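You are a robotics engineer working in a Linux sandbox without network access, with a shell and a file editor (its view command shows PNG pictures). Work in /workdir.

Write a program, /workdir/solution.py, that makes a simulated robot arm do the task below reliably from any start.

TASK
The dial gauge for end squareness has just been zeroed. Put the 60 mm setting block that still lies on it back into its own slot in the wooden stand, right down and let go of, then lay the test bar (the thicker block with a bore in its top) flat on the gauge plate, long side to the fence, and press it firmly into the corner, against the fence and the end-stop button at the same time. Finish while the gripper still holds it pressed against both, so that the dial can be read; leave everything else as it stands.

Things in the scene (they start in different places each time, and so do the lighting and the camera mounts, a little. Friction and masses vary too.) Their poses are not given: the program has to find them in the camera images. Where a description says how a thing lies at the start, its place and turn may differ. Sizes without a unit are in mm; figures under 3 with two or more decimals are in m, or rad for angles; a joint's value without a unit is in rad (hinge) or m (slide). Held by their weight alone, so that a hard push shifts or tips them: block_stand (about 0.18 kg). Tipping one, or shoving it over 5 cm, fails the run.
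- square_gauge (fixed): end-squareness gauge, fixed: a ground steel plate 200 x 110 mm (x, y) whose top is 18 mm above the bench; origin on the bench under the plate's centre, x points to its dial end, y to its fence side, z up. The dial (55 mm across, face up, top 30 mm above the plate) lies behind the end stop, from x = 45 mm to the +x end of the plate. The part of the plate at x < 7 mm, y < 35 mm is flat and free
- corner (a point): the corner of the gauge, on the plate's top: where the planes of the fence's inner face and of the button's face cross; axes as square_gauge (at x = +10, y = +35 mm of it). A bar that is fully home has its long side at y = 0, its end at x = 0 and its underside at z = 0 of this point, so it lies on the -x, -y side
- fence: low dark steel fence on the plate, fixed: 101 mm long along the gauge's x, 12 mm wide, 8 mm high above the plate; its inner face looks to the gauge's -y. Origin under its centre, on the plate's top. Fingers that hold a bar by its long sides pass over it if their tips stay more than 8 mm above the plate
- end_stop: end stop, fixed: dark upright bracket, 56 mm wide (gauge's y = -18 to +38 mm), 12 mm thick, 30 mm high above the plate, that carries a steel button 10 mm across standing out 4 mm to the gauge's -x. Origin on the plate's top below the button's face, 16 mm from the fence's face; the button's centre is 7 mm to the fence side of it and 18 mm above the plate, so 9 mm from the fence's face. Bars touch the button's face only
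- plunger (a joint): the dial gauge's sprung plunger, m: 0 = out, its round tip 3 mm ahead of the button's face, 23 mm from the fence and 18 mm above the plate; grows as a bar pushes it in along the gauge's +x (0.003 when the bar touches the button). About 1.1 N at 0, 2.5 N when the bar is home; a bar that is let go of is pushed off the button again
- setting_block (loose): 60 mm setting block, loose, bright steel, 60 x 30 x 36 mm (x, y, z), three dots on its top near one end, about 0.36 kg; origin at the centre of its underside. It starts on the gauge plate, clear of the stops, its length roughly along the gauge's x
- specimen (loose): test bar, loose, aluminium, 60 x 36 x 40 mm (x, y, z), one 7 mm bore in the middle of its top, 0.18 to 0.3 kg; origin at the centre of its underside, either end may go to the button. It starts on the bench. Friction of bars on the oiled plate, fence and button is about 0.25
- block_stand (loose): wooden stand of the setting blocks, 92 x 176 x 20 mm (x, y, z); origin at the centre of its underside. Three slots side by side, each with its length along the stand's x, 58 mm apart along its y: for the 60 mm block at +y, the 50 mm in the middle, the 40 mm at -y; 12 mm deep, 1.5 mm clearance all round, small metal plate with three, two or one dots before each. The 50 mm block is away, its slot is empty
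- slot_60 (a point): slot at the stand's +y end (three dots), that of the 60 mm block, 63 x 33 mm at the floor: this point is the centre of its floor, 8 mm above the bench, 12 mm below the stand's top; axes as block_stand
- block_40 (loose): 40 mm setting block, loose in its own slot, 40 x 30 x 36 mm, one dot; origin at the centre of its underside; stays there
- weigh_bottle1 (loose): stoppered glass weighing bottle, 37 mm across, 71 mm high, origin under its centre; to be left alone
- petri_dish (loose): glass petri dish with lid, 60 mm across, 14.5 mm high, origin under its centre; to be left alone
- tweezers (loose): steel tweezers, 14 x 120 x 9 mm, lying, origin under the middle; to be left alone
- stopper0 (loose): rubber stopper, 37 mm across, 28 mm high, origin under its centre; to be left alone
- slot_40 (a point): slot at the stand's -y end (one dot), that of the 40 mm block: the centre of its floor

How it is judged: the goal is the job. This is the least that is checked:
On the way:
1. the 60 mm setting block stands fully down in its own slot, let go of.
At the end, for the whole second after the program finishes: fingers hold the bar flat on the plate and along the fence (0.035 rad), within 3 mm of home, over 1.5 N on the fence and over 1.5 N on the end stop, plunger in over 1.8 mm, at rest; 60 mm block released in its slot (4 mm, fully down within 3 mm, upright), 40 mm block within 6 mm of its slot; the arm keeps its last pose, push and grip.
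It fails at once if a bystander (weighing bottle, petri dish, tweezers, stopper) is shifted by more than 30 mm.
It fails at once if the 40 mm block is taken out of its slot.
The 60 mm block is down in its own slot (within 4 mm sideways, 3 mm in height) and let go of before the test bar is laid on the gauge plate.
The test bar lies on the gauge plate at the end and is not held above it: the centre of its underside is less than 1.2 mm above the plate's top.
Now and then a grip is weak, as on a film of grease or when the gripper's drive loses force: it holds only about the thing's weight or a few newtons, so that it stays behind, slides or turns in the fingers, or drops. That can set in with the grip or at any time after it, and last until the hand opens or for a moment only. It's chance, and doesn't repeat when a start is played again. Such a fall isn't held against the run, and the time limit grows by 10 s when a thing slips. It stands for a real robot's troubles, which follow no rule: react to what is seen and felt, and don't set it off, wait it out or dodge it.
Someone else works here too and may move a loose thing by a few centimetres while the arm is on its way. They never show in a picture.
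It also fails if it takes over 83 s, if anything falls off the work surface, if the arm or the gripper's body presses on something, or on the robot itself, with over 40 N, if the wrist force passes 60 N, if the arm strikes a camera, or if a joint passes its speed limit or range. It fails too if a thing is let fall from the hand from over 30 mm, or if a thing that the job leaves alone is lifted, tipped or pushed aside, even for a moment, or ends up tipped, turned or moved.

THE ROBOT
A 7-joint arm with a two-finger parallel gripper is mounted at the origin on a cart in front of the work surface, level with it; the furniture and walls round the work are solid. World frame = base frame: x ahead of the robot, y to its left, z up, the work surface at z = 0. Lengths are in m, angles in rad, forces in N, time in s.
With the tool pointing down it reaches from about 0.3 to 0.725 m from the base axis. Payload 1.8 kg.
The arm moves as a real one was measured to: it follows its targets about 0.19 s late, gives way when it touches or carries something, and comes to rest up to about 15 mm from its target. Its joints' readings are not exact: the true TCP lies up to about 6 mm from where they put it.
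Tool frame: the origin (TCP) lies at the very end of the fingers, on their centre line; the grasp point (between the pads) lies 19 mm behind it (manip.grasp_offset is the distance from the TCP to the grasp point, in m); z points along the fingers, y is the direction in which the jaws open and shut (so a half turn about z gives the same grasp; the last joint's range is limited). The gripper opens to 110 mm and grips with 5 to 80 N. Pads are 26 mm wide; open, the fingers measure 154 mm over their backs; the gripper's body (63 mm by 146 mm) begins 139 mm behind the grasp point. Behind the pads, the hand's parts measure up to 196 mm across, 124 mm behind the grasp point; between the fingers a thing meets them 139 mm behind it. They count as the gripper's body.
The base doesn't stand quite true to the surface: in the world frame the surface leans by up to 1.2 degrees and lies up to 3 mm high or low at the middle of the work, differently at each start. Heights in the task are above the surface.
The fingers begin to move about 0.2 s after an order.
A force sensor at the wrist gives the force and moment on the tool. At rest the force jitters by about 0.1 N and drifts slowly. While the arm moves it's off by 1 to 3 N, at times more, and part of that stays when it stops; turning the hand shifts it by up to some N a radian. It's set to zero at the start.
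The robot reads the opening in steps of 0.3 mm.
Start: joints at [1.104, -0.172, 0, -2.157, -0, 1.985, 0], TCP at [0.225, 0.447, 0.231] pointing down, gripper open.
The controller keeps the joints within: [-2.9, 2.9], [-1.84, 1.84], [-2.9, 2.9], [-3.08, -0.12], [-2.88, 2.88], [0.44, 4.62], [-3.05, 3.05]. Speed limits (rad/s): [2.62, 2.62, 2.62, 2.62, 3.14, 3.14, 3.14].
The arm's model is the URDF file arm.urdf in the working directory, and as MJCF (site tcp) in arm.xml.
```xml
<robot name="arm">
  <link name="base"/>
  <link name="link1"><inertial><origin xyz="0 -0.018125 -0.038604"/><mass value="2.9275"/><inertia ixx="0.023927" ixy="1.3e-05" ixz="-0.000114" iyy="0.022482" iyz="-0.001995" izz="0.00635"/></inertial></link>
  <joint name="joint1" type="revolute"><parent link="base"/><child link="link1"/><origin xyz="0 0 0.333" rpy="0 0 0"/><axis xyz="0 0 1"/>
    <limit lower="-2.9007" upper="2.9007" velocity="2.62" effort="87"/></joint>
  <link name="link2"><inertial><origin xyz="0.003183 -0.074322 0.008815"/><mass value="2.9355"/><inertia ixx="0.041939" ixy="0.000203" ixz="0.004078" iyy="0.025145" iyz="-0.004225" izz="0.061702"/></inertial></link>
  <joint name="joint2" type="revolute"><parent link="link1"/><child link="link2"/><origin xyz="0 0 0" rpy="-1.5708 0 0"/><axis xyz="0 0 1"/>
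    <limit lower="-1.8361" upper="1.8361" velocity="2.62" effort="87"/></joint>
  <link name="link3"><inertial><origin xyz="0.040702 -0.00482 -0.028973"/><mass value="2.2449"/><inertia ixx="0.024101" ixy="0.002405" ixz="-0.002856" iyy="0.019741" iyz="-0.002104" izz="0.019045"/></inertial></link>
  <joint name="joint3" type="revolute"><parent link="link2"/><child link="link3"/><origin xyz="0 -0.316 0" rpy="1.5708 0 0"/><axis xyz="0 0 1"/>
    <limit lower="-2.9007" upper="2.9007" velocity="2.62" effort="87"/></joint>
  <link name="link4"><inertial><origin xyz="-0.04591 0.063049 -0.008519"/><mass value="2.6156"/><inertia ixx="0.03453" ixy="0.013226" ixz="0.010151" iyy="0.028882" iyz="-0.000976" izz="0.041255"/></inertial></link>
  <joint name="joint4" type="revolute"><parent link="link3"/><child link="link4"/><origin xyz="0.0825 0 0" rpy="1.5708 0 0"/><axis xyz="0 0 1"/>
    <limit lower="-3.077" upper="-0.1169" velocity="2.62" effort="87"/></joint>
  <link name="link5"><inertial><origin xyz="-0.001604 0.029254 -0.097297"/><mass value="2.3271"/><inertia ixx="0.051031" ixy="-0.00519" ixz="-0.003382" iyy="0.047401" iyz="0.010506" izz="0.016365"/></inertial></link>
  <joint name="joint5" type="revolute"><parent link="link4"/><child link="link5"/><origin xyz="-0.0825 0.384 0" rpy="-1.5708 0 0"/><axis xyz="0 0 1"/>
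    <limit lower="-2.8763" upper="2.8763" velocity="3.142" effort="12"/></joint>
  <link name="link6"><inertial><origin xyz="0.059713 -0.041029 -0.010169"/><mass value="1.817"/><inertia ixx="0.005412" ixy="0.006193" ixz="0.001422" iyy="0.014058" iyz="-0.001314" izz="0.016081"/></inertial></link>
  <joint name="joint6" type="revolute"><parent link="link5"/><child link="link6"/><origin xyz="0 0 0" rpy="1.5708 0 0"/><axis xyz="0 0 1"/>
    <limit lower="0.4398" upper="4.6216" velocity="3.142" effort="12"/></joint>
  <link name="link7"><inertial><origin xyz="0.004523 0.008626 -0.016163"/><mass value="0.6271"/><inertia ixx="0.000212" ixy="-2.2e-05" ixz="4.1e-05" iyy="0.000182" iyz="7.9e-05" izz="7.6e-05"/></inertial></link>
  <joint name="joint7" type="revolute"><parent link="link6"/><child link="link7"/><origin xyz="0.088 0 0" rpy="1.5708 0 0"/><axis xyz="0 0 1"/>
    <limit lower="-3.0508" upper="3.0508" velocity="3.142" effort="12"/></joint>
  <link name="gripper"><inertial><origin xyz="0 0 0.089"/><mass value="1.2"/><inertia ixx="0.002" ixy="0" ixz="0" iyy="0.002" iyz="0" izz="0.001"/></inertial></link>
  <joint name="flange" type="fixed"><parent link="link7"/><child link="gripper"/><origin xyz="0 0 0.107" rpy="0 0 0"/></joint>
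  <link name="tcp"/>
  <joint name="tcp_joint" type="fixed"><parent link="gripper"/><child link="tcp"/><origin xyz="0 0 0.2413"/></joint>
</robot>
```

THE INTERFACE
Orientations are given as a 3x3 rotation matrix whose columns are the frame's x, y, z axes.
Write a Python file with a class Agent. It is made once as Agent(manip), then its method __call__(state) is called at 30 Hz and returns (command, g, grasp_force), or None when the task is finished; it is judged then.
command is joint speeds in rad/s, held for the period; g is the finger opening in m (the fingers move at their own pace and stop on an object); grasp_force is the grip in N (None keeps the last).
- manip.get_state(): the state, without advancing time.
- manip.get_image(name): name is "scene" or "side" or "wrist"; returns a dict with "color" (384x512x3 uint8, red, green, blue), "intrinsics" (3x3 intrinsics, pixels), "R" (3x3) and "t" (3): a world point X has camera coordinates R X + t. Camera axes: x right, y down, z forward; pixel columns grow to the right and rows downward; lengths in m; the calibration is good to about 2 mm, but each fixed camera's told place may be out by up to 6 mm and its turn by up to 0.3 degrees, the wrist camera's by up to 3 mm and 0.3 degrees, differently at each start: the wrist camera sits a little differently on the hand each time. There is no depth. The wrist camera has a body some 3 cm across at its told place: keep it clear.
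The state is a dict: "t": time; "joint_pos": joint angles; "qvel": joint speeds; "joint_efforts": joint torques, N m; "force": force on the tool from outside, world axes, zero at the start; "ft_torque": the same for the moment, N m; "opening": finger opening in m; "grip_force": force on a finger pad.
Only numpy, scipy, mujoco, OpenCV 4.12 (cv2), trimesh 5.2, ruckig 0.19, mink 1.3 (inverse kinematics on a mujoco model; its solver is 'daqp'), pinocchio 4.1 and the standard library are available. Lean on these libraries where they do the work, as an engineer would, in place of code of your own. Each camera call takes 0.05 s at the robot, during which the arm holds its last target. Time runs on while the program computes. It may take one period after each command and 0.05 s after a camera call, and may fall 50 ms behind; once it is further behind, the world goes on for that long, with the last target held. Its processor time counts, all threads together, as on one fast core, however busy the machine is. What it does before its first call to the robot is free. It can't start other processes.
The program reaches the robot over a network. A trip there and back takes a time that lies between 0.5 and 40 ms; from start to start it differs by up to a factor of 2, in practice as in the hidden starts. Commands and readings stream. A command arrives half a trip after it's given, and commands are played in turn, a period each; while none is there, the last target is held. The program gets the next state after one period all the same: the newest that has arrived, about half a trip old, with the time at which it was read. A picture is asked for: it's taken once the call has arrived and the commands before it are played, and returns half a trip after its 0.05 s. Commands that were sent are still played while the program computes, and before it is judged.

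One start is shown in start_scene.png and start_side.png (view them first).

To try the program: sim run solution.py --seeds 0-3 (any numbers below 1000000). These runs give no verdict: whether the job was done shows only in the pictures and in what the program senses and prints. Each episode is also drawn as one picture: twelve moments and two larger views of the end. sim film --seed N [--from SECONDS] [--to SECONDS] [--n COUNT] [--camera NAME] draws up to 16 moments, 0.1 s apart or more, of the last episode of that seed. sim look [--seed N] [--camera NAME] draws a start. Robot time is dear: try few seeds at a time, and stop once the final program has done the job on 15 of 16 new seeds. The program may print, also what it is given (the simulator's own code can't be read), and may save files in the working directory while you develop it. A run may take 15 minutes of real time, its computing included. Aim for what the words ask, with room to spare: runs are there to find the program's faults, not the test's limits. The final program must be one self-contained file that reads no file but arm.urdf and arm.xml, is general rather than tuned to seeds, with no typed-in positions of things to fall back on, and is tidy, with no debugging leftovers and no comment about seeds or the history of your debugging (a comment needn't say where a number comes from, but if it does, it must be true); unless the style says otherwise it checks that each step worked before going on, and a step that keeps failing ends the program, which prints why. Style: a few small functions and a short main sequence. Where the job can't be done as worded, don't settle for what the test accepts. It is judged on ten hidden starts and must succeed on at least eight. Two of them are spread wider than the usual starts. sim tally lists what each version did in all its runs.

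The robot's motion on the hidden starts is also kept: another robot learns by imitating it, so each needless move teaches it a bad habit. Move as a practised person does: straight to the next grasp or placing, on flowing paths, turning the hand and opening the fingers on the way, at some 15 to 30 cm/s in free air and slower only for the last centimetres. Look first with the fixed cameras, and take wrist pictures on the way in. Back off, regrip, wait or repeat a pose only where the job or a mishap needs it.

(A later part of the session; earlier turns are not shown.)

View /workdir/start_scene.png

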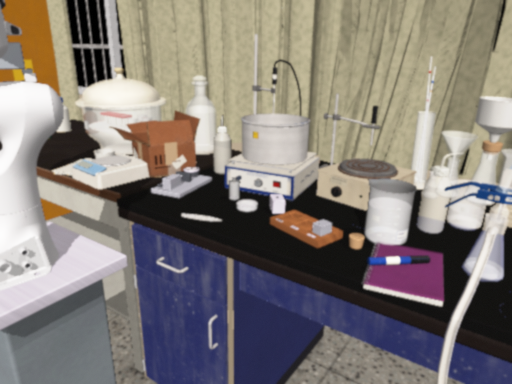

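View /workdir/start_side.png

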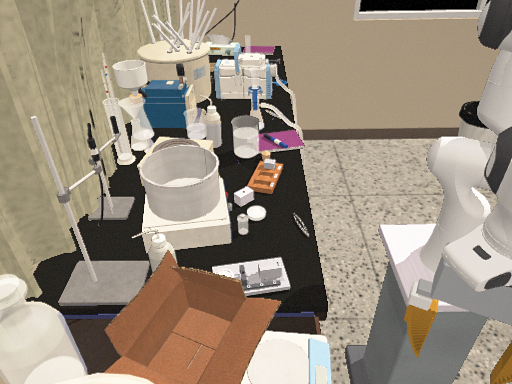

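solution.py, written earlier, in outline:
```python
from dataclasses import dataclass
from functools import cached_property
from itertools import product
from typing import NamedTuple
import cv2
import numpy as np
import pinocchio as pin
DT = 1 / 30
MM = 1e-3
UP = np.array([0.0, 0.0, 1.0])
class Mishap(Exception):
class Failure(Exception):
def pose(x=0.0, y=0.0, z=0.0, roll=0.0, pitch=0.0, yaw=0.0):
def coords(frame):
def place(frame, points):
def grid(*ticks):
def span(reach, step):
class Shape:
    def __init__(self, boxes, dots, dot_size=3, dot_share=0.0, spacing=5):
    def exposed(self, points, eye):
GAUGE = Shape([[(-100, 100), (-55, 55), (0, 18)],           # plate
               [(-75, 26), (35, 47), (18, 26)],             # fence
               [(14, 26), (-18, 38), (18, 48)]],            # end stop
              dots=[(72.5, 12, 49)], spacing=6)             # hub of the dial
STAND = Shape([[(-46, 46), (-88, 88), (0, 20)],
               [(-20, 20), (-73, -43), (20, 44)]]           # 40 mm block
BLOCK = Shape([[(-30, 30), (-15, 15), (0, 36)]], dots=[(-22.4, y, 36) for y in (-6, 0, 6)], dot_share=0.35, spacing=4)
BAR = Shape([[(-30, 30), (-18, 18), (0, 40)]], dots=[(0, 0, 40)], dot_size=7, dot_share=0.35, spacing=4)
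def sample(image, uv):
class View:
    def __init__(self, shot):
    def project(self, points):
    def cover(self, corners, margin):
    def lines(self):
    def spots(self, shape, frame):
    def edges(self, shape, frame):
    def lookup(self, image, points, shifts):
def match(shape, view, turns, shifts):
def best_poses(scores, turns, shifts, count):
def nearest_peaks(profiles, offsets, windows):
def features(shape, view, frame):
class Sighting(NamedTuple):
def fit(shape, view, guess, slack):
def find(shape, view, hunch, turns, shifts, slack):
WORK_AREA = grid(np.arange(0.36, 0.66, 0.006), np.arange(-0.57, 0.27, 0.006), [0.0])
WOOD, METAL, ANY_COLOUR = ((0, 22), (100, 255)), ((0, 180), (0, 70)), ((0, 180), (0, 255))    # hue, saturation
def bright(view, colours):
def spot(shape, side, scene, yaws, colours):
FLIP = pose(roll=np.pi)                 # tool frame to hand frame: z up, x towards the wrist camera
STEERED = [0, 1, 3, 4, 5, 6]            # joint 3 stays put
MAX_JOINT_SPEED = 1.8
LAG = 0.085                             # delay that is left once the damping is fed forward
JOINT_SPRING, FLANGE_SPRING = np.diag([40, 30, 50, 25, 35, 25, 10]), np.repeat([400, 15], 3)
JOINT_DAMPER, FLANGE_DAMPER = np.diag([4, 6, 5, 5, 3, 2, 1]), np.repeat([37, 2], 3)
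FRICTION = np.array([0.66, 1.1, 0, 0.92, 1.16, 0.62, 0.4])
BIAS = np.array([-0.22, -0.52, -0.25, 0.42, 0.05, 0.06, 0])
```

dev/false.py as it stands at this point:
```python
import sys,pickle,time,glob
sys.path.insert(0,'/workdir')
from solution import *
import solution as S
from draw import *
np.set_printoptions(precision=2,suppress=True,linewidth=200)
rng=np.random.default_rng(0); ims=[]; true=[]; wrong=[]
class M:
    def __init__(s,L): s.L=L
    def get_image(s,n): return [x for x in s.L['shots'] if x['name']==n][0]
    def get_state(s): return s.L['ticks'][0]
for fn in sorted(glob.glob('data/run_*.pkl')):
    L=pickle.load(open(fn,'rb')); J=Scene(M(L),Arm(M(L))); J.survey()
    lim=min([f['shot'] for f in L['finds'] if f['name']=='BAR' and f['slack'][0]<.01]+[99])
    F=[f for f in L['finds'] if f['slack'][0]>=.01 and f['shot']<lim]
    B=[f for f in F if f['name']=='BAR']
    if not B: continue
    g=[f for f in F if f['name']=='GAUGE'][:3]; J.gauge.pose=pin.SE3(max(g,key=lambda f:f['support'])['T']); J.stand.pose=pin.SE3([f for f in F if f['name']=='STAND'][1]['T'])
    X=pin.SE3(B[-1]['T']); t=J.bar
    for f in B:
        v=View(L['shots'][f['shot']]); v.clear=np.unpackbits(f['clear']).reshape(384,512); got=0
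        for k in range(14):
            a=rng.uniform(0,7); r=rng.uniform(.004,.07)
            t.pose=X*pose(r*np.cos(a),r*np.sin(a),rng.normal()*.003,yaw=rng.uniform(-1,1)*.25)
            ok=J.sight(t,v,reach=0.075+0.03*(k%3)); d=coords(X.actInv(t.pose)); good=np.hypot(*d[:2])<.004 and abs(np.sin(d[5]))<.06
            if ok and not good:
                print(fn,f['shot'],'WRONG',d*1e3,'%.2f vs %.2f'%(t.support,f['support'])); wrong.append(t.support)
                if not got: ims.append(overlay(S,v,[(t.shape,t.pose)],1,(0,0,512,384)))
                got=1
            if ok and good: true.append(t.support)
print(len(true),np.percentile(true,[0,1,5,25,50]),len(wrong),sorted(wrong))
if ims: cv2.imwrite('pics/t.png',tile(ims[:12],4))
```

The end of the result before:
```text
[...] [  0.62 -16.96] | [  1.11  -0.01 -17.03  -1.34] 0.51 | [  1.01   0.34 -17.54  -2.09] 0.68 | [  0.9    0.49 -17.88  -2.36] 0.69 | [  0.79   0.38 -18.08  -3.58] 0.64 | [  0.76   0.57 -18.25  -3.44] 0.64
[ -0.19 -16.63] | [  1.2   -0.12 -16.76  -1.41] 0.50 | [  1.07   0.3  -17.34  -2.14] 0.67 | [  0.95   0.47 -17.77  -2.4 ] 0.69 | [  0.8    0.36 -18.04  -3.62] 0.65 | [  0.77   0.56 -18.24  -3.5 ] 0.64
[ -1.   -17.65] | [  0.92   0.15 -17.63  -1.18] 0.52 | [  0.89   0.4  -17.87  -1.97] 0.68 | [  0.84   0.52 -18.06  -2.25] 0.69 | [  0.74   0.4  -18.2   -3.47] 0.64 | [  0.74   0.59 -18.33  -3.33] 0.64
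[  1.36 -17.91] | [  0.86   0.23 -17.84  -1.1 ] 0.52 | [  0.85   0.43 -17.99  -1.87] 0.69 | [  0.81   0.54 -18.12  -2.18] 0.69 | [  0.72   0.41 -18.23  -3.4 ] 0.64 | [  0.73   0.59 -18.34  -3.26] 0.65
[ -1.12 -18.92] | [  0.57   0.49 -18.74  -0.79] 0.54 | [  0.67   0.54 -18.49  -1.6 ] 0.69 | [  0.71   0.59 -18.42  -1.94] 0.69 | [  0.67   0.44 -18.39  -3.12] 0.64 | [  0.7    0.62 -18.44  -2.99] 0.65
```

```bash
cd /workdir && python3 - <<'E'
import cv2,numpy as np
a=cv2.imread('pics/part_2_212.png'); b=cv2.imread('pics/part_4_212.png')
def T(im,k): r,c=divmod(k,4); return cv2.resize(im[r*225+70:r*225+185,c*300+85:c*300+275],None,fx=3.4,fy=3.4,interpolation=cv2.INTER_CUBIC)
g=lambda x:(255*(x/255.)**.6).astype(np.uint8)
cv2.imwrite('pics/t.png',g(np.vstack([np.hstack([T(a,k) for k in (10,12,13)]),np.hstack([T(b,k) for k in (6,7,8)]),np.hstack([T(b,k) for k in (9,10,11)])])))
E
OMP_NUM_THREADS=1 python3 - <<'E'
import pickle,numpy as np
np.set_printoptions(precision=1,suppress=True,linewidth=200)
L=pickle.load(open('/workdir/data/run_33860.pkl','rb'))
for x in L['ticks']:
    if 8.6<x['t']<9.9: print('%.2f'%x['t'],x['hand']*1e3,(x['hand']-x['ref'])[:3]*1e3,x['force'],x['grip_force'].round(1) if hasattr(x['grip_force'],'round') else x['grip_force'])
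E
```

View /workdir/pics/t.png

```text
8.62 [523.7  21.9  68.2 -13.1 -14.5  92.2] [-0.5 -0.1 -0.2] [ 0.2  1.  -3.8] 59.98058557885088
8.65 [523.9  22.5  65.  -13.2 -14.8  92.1] [-0.5 -0.2 -0.2] [ 0.4  0.7 -4.1] 59.98047254506673
8.68 [524.   22.8  62.1 -13.3 -14.9  92. ] [-0.4 -0.3 -0.1] [ 0.2  0.4 -4.5] 59.9804089090685
8.77 [524.5  22.9  56.4 -13.6 -15.4  92.5] [-0.2 -0.5  0.4] [ 0.6 -0.4 -4.4] 59.98050355887244
8.80 [524.8  22.9  54.8 -13.7 -16.   92.8] [-0.  -0.3  0.5] [ 0.4 -0.1 -4.6] 59.98049098176125
8.83 [525.1  22.9  53.5 -13.8 -16.5  93. ] [ 0.2 -0.2  0.5] [-0.2 -0.6 -4.6] 59.980486896893126
8.87 [525.3  22.9  52.6 -13.8 -16.8  93.1] [ 0.3 -0.1  0.5] [-0.1 -0.4 -4. ] 59.980512338806875
8.90 [525.4  23.   51.8 -13.8 -17.   93.1] [ 0.4 -0.1  0.4] [ 0.1 -0.1 -3.8] 59.98055505027878
8.93 [525.6  23.   51.1 -13.8 -17.   93.1] [0.4 0.  0.2] [-0.1 -0.2 -3.4] 59.980411357501
8.97 [525.6  23.   50.2 -13.7 -16.9  93.1] [0.4 0.1 0.1] [ 0.1 -0.6 -3.2] 59.98047424087417
9.00 [525.6  23.   49.2 -13.7 -16.7  93.2] [ 0.3  0.2 -0.1] [ 0.4 -0.9 -3.2] 59.980469682886906
9.03 [525.6  23.   48.  -13.6 -16.5  93.2] [ 0.2  0.3 -0.2] [ 0.1 -1.  -2.9] 59.98042495921254
9.07 [525.6  23.   46.7 -13.6 -16.3  93.2] [ 0.2  0.4 -0.3] [ 0.1 -0.4 -3. ] 59.98054255393072
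9.10 [525.6  23.1  45.2 -13.5 -16.2  93.3] [ 0.1  0.4 -0.4] [ 0.4 -0.3 -3.3] 59.98051352984476
9.13 [525.5  23.1  43.7 -13.4 -16.   93.3] [ 0.   0.5 -0.4] [ 0.1 -0.2 -3.2] 59.98047698845767
9.17 [525.5  23.1  42.1 -13.4 -16.   93.4] [-0.   0.5 -0.4] [ 0.5 -0.4 -3.4] 59.9804598513947
9.20 [525.5  23.1  40.4 -13.3 -16.   93.4] [-0.   0.5 -0.3] [ 0.5 -0.3 -4.2] 59.98044050022145
9.23 [525.5  23.2  38.8 -13.3 -16.1  93.5] [-0.   0.5 -0.2] [ 0.3 -0.1 -3.8] 59.980492479589884
9.27 [525.5  23.2  37.2 -13.3 -16.2  93.6] [-0.   0.6 -0.1] [ 0.3 -0.2 -3.6] 59.98055033654964
9.30 [525.5  23.2  35.8 -13.3 -16.4  93.8] [ 0.   0.6 -0. ] [ 0.2 -0.7 -3.6] 59.98050260335731
9.33 [525.6  23.2  34.4 -13.3 -16.5  93.9] [0.  0.6 0.1] [-0.  -0.7 -3.6] 59.980547663290054
9.37 [525.6  23.2  33.1 -13.3 -16.6  94. ] [0.1 0.6 0.2] [ 0.  -0.5 -3.5] 59.98054558505828
9.40 [525.6  23.2  31.9 -13.3 -16.7  94.2] [0.1 0.6 0.2] [ 0.1 -0.5 -3.4] 59.98042014125531
9.43 [525.6  23.2  30.8 -13.3 -16.8  94.3] [0.1 0.6 0.2] [-0.1 -0.6 -3.3] 59.9805080744045
9.47 [525.7  23.2  29.8 -13.3 -16.9  94.4] [0.2 0.6 0.2] [-0.  -0.5 -3.6] 59.98048861310963
9.50 [525.7  23.2  28.9 -13.3 -16.9  94.4] [0.2 0.6 0.3] [ 0.1 -0.6 -3.6] 59.98049241345143
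9.53 [525.7  23.2  28.2 -13.3 -17.   94.5] [0.2 0.6 0.2] [-0.1 -0.4 -3.5] 59.980601299830596
9.57 [525.7  23.2  27.8 -13.3 -17.   94.5] [0.2 0.6 1.1] [-2.6 -0.3  3.2] 59.98086074843741
9.60 [526.2  23.3  28.  -13.4 -18.3  94.5] [0.7 0.6 1.3] [ 0.5  0.1 -2.5] 59.980343883289606
9.63 [526.4  23.3  27.9 -13.4 -19.   94.5] [0.9 0.6 1.3] [-0.3 -0.2 -1.5] 59.98039083176991
9.67 [526.5  23.3  27.9 -13.4 -19.2  94.5] [1.  0.6 1.6] [ 0.1 -0.1 -1.5] 59.98038603596797
9.70 [526.4  23.2  27.8 -13.4 -19.1  94.5] [0.9 0.6 1.5] [ 0.5 -0.2 -1.3] 59.980383725924185
9.73 [526.4  23.2  27.8 -13.4 -19.   94.5] [0.8 0.6 1.1] [ 0.6 -0.2 -0.8] 59.98045385473233
9.77 [526.3  23.2  27.8 -13.4 -18.9  94.5] [0.8 0.6 0.6] [ 0.7 -0.2 -0.3] 59.98038642232132
9.80 [526.3  23.2  27.8 -13.4 -18.9  94.5] [0.8 0.6 0.1] [ 0.2 -0.2  0.4] 0.0
9.83 [526.1  23.2  27.6 -13.4 -18.6  94.5] [ 0.6  0.6 -0.1] [ 0.1 -0.4  0. ] 0.0
```

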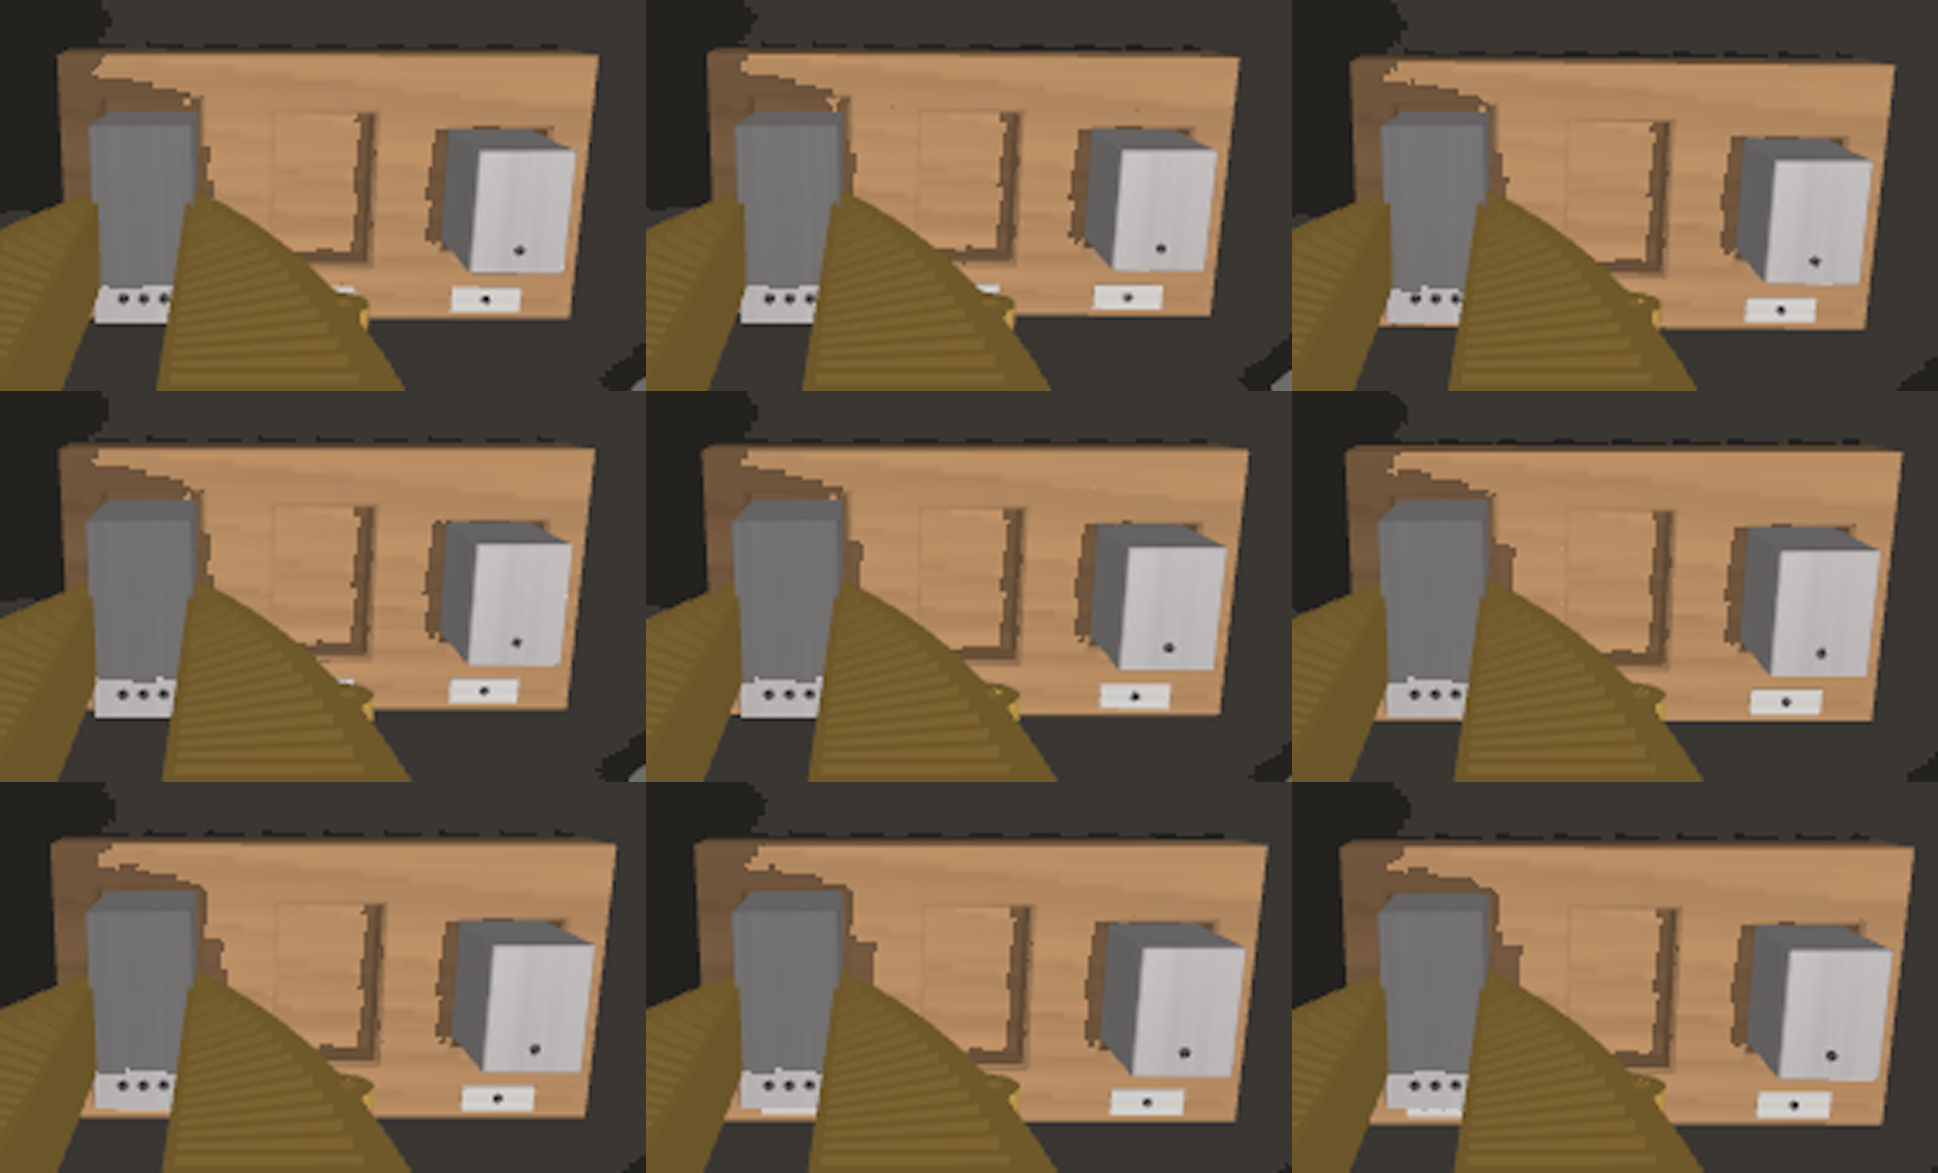

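```bash
cd /workdir && cat dev/surv.py; OMP_NUM_THREADS=1 python3 - <<'E'
import pickle,glob,numpy as np,sys
sys.path.insert(0,'.')
from solution import *
np.set_printoptions(precision=2,suppress=True,linewidth=200)
L=pickle.load(open('data/run_39228.pkl','rb'))
for x in L['ticks']:
    if 10.6<x['t']<11.5: print('%.2f'%x['t'],x['hand']*1e3,x['force'],x['ft_torque'],round(x['opening']*1e3,1))
d=pickle.load(open('data/start000.pkl','rb')); print(type(d), d.keys() if hasattr(d,'keys') else len(d))
E
```

```text
import sys,pickle,time,glob
sys.path.insert(0,'/workdir')
import solution as S
from solution import *
from draw import *
np.set_printoptions(precision=3,suppress=True,linewidth=200)
ims=[]
for fn in sorted(glob.glob(sys.argv[1])):
    d=pickle.load(open(fn,'rb'))
    if 'shots' in d: d={s['name']:s for s in d['shots'][:3]}
    t0=time.process_time(); views=[View(d[n]) for n in ('side','scene')]; out=[]; items=[]
    for sh,yaws in ((STAND,span(1.2,.08)),(GAUGE,span(1.2,.08)),(BAR,span(1.5,.2))):
        T,q=spot(sh,*views,yaws,WOOD if sh is STAND else METAL if sh is BAR else ANY_COLOUR); out.append('%s q%.2f'%(coords(T)[[0,1,5]],q)); items.append((sh,T))
        for v in views: v.cover(place(T,sh.corners),1)
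    for v in views: v.cover(place(T,sh.corners),3)
    print(fn[-9:-4],*out,'rival %.2f'%spot(BAR,*views,yaws,METAL)[1],round(time.process_time()-t0,2))
    ims.append(overlay(S,View(d['side']),items,1.6,(190,140,340,320)))
cv2.imwrite('pics/t.png',tile(ims[:48],8))
10.62 [  573.52  -115.32    57.15    -6.69    -8.96 -1534.25] [ 0.03 -0.47  0.41] [ 0.05 -0.13 -0.01] 56.0
10.66 [  573.77  -115.27    53.81    -6.33    -8.99 -1534.07] [-0.63 -0.33  0.49] [ 0.05 -0.13  0.  ] 56.0
10.69 [  573.88  -115.24    50.33    -6.11    -8.99 -1533.95] [-0.54 -0.66  0.14] [ 0.05 -0.13 -0.  ] 56.0
10.72 [  573.85  -115.21    46.76    -6.05    -8.94 -1533.88] [ 0.19 -1.05  0.26] [ 0.03 -0.07 -0.  ] 56.0
10.76 [  573.46  -115.11    43.16    -6.84    -8.71 -1533.8 ] [-2.8  -0.85  2.85] [-0.15  0.68  0.  ] 56.0
10.79 [  572.13  -114.9     39.66    -9.81    -8.01 -1533.83] [-4.1  -1.23  3.25] [-0.19  0.91 -0.  ] 56.0
10.82 [  570.69  -114.67    36.43   -12.64    -7.36 -1533.83] [-3.28 -0.76  2.72] [-0.15  0.8   0.  ] 56.0
10.86 [  569.61  -114.46    33.57   -14.32    -7.02 -1533.69] [-4.39 -0.61  3.14] [-0.15  0.9  -0.  ] 56.0
10.89 [  568.67  -114.33    31.15   -15.52    -6.9  -1533.45] [-5.96 -1.09  4.42] [-0.18  1.12 -0.  ] 56.0
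10.93 [  568.    -114.36    29.45   -16.04    -7.04 -1533.33] [-8.27 -1.11  7.73] [-0.12  1.34  0.01] 56.0
10.96 [  567.82  -114.51    28.85   -15.76    -7.28 -1533.43] [-8.92 -0.09  9.25] [0.17 1.5  0.09] 56.0
10.99 [  567.88  -114.54    28.93   -15.52    -7.35 -1533.46] [-9.03  0.12  8.34] [0.14 1.79 0.09] 56.0
11.03 [  567.89  -114.54    28.94   -15.5     -7.35 -1533.46] [-8.94 -0.    8.06] [0.19 1.76 0.11] 56.0
11.06 [  567.82  -114.53    28.83   -15.7     -7.3  -1533.46] [-8.89 -0.14  9.46] [0.16 1.7  0.09] 56.0
11.09 [  567.83  -114.53    28.81   -15.68    -7.31 -1533.46] [-9.08 -0.07  9.64] [0.2  1.73 0.11] 56.0
11.12 [  567.85  -114.54    28.81   -15.64    -7.32 -1533.46] [-9.32  0.1   9.73] [0.19 1.77 0.1 ] 56.0
11.16 [  566.56  -114.48    28.64   -18.69    -6.83 -1533.56] [-32.11   0.08  31.66] [0.25 7.04 0.27] 60.5
11.19 [  562.22  -114.63    29.32   -27.61    -5.6  -1534.51] [-24.43   2.88  20.87] [1.15 5.18 0.46] 67.1
11.22 [  559.99  -114.53    30.22   -30.24    -5.14 -1535.03] [-15.53   0.13   8.89] [0.16 3.61 0.17] 70.4
11.26 [  558.91  -114.43    29.94   -31.22    -4.95 -1535.19] [-15.76  -0.69  13.71] [-0.07  2.96  0.08] 72.2
11.29 [  558.78  -114.53    29.75   -31.11    -5.03 -1535.37] [-20.55   0.91  19.18] [0.52 3.99 0.27] 72.8
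11.32 [  558.74  -114.52    29.82   -31.06    -5.04 -1535.37] [-22.46   0.53  19.47] [0.36 4.66 0.25] 73.4
11.36 [  558.6   -114.5     29.78   -31.22    -5.01 -1535.39] [-22.25   0.44  19.98] [0.4  4.47 0.26] 73.4
11.39 [  558.6   -114.5     29.81   -31.18    -5.02 -1535.38] [-22.7    0.37  19.81] [0.35 4.66 0.26] 73.7
<class 'dict'> dict_keys(['scene', 'side', 'wrist', 'state'])
```

```bash
cd /workdir && OMP_NUM_THREADS=1 python3 - <<'E'
import pickle,glob,numpy as np,sys
sys.path.insert(0,'.'); sys.path.insert(0,'dev')
from solution import *
np.set_printoptions(precision=3,suppress=True,linewidth=200)
R=[]
for fn in sorted(glob.glob('data/start*')):
    d=pickle.load(open(fn,'rb')); views=[View(d[n]) for n in ('side','scene')]; o=[]
    for sh,yaws,c in ((STAND,span(1.2,.08),WOOD),(GAUGE,span(1.2,.08),ANY_COLOUR),(BAR,span(1.6,.2),METAL)):
        T,q=spot(sh,*views,yaws,c); o+=list(coords(T)[[0,1,5]])
        for v in views: v.cover(place(T,sh.corners),1)
    R.append(o)
R=np.array(R); np.save('data/poses.npy',R)
print(R.min(0),R.max(0)); print(R[np.argsort(-R[:,6])][:, 6:])
# project hot-plate guess in several side views
ims=[]
for fn in sorted(glob.glob('data/start*'))[:6]:
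    d=pickle.load(open(fn,'rb')); v=View(d['side']); im=cv2.resize(v.colour[:,:,::-1],None,fx=3,fy=3,interpolation=cv2.INTER_CUBIC)
    for x,z,c in ((.65,0,(0,0,255)),(.65,.1,(0,255,0)),(.67,.22,(255,0,0))):
        for y in np.arange(-.3,.05,.05):
            u=v.project(np.array([x,y,z]))*3+1; cv2.circle(im,tuple(u.astype(int)),3,c,-1)
    ims.append(im[330:830,360:960])
cv2.imwrite('pics/t.png',np.vstack([np.hstack(ims[:3]),np.hstack(ims[3:])]))
E
```

View /workdir/pics/t.png

```text
[ 0.427 -0.486 -0.289  0.479 -0.478 -0.289  0.408 -0.317 -1.469] [ 0.575  0.04   0.283  0.606  0.079  0.314  0.581 -0.06   1.475]
[[ 0.581 -0.255 -1.469]
 [ 0.58  -0.208  1.053]
 [ 0.578 -0.274 -1.227]
 [ 0.57  -0.232  1.445]
 [ 0.567 -0.278 -1.457]
 [ 0.551 -0.241  0.875]
 [ 0.549 -0.248  1.085]
 [ 0.548 -0.214  0.383]
 [ 0.548 -0.287 -0.889]
 [ 0.546 -0.07   0.089]
 [ 0.545 -0.303  1.475]
 [ 0.539 -0.249  1.157]
 [ 0.539 -0.258 -0.07 ]
 [ 0.53  -0.148 -1.21 ]
 [ 0.529 -0.304  1.21 ]
 [ 0.528 -0.222 -0.117]
 [ 0.525 -0.208  0.995]
 [ 0.512 -0.275  0.982]
 [ 0.511 -0.317  0.704]
 [ 0.507 -0.26   0.576]
 [ 0.506 -0.27   1.172]
 [ 0.504 -0.259 -0.991]
 [ 0.487 -0.217 -0.913]
 [ 0.485 -0.263  1.104]
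 [ 0.478 -0.159 -0.84 ]
 [ 0.476 -0.186  0.851]
 [ 0.474 -0.148  0.388]
 [ 0.467 -0.242 -0.439]
 [ 0.466 -0.082 -0.308]
 [ 0.466 -0.109  1.374]
 [ 0.464 -0.187  0.228]
 [ 0.463 -0.305 -0.012]
 [ 0.461 -0.148  0.689]
 [ 0.459 -0.245  1.207]
 [ 0.455 -0.281 -1.056]
 [ 0.454 -0.16   0.257]
 [ 0.447 -0.129 -1.147]
 [ 0.442 -0.19   0.852]
 [ 0.436 -0.211 -0.443]
 [ 0.431 -0.06   1.203]
 [ 0.429 -0.163 -0.796]
 [ 0.428 -0.117 -0.019]
 [ 0.425 -0.291 -0.487]
 [ 0.424 -0.163 -1.462]
 [ 0.416 -0.141  1.205]
 [ 0.409 -0.156  0.955]
 [ 0.408 -0.154 -0.503]
 [ 0.408 -0.165  1.445]]
```

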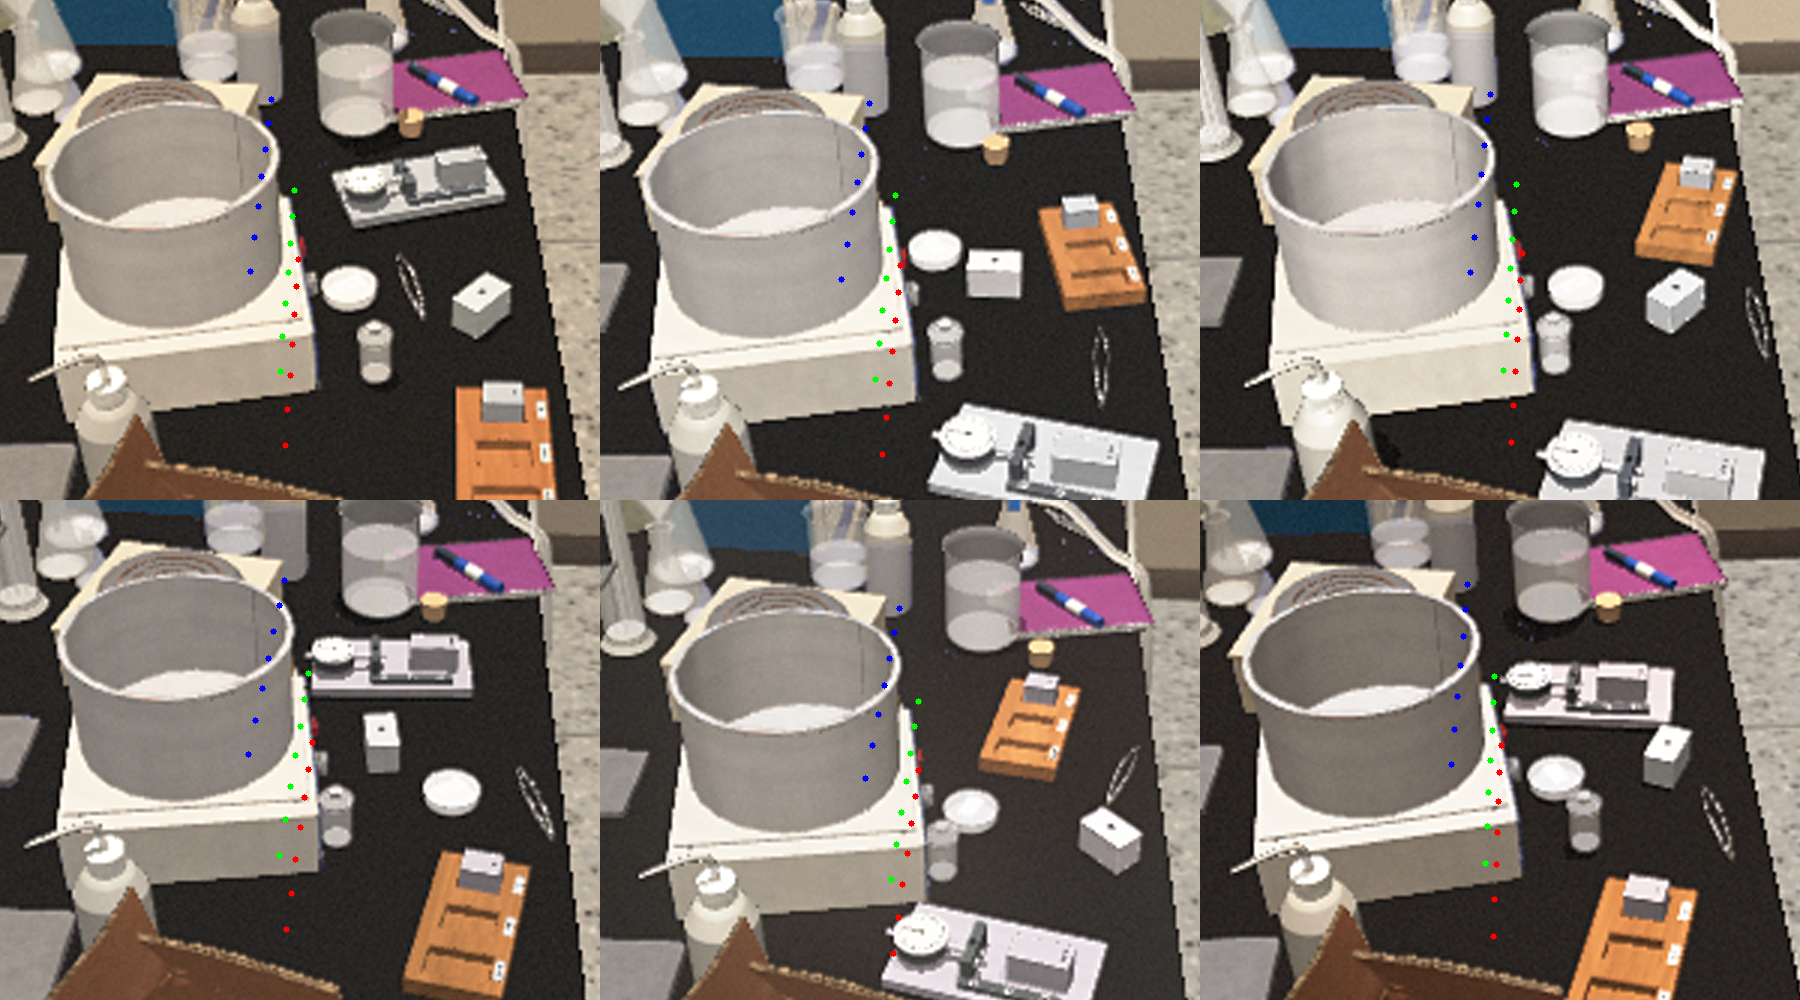

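```bash
cd /workdir && OMP_NUM_THREADS=1 python3 - <<'E'
import pickle,glob,numpy as np,sys
sys.path.insert(0,'.'); sys.path.insert(0,'dev')
from solution import *
np.set_printoptions(precision=3,suppress=True,linewidth=200)
L=pickle.load(open('data/run_39228.pkl','rb'))
class M:
    def __init__(s,L): s.L=L
    def get_image(s,n): return [x for x in s.L['shots'] if x['name']==n][0]
    def get_state(s): return s.L['ticks'][0]
J=Scene(M(L),Arm(M(L))); J.survey(); print('cam in hand',J.mount.inverse().translation,'bar start',coords(J.bar.pose))
R=np.load('data/poses.npy'); print(R[np.argsort(-R[:,3])][:8,3:6]); print(sorted(glob.glob('data/start*'))[0], np.argsort(-R[:,6])[:6])
# lateral tracking error when the tips pass the top of the thing, all logs
for fn in sorted(glob.glob('data/run_*.pkl')):
    L=pickle.load(open(fn,'rb')); T=L['ticks']; out=''
    for f in L['finds']:
        sh=L['shots'][f['shot']]
        if f['name']=='BAR' and sh['held'] and not L['shots'][f['shot']-1]['held']:
            X=pin.SE3([g for g in L['finds'] if g['shot']==f['shot']-1 and g['name']=='BAR'][-1]['T'])
            e=[coords(X.actInv(pose(*x['hand'])))*1e3 for x in T if sh['time']-1.2<x['t']<sh['time']-.15]
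            out+=str([round(c[1],1) for c in e if 24<c[2]<44]).replace('np.float64','')+' after grip y %.1f'%(X.actInv(pin.SE3(f['T'])).translation[1]*1e3)
    if out: print(fn[9:14],out)
E
ls data/start* | sed -n '1p;48p'; ls dev
```

```text
cam in hand [ 0.074 -0.022  0.221] bar start [ 0.551 -0.121 -0.     0.     0.     1.612]
[[ 0.606  0.069 -0.174]
 [ 0.582  0.009  0.245]
 [ 0.571  0.06  -0.209]
 [ 0.566  0.079  0.093]
 [ 0.565  0.055 -0.199]
 [ 0.562 -0.45   0.068]
 [ 0.562  0.067  0.006]
 [ 0.557  0.067  0.3  ]]
data/start000.pkl [10 13 36 25  3 11]
27433 [(-0.3), (-0.1), (0.2), (0.4), (0.5), (0.5), (0.5)] after grip y 0.6
31227 [(0.8), (0.8), (0.8), (0.8), (0.7), (0.6)] after grip y -0.1
32878 [(0.6), (0.4), (0.3), (0.1), (-0.0), (-0.1), (-0.2)] after grip y -1.8
33057 [(0.2), (0.3), (0.3), (0.3), (0.3), (0.2)] after grip y -1.6
33860 [(-0.6), (-0.6), (-0.5), (-0.4), (-0.3), (-0.2), (-0.1)] after grip y 0.6
33963 [(0.6), (0.7), (0.8), (0.8), (0.8), (0.7)] after grip y 1.1
35073 [(-1.8), (-1.8), (-1.7), (-1.5), (-1.3), (-1.1)] after grip y -2.3
35205 [(-0.5), (-0.9), (-1.3), (-1.5), (-1.5), (-1.4), (-1.2)] after grip y -1.0
39228 [(16.7), (16.7), (16.7), (15.7), (12.1), (4.9), (4.7), (4.1), (3.6), (3.5), (3.0), (2.5), (2.1), (2.1), (2.3), (2.6), (3.0), (3.5), (4.1), (4.7), (5.3), (5.8), (6.3), (6.5), (6.5)] after grip y 1.3
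39603 [(-0.2), (-0.3), (-0.3), (-0.3), (-0.3), (-0.3), (-0.3)] after grip y -1.2
39689 [(-1.2), (-1.2), (-1.2), (-1.1), (-1.1), (-1.0), (-1.0)] after grip y -2.5
47188 [(1.1), (1.2), (1.3), (1.4), (1.4), (1.3), (1.2)] after grip y 0.1[(1.7), (1.6), (1.5), (1.3), (1.2), (1.1), (1.0), (0.9)] after grip y 0.6
47262 [(1.4), (1.3), (1.2), (1.0), (0.9), (0.7), (0.5)] after grip y -0.5[(3.8), (3.1), (2.7), (-0.6), (-0.5), (-0.5), (-0.3), (-0.2), (0.0), (0.2)] after grip y -0.8
49563 [(1.5), (1.5), (1.4), (1.3), (1.2), (1.1)] after grip y -1.3
52254 [(0.7), (0.6), (0.6), (0.5), (0.5), (0.4)] after grip y -0.9
53137 [(1.1), (1.0), (1.0), (0.9), (0.8), (0.7), (0.6)] after grip y -1.0
53234 [(-0.3), (-0.3), (-0.3), (-0.3), (-0.3), (-0.3)] after grip y -1.2
55458 [(-0.1), (-0.2), (-0.2), (-0.3), (-0.4), (-0.5), (-0.6)] after grip y -1.2[(3.5), (3.5), (3.0), (2.7), (-0.4), (-0.4), (-0.4), (-0.4), (-0.3), (-0.3), (-0.3)] after grip y -1.2
55965 [(1.8), (1.7), (1.5), (1.3), (1.1), (0.9), (0.8)] after grip y -2.4
58450 [(0.8), (0.6), (0.5), (0.4), (0.3), (0.2)] after grip y -0.1
59692 [(1.4), (1.0), (0.6), (0.3), (-0.0), (-0.2)] after grip y -1.1
data/start000.pkl
data/start047.pkl
ctl.py
draw.py
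ed.py
false.py
fault.py
fric.py
go.sh
hover.py
inj.sh
logged.py
plant.py
plot.py
probe.py
rect.py
show.py
stats.py
stress.py
surv.py
t.py
t2.py
tail.py
vis.py
walls.py
```

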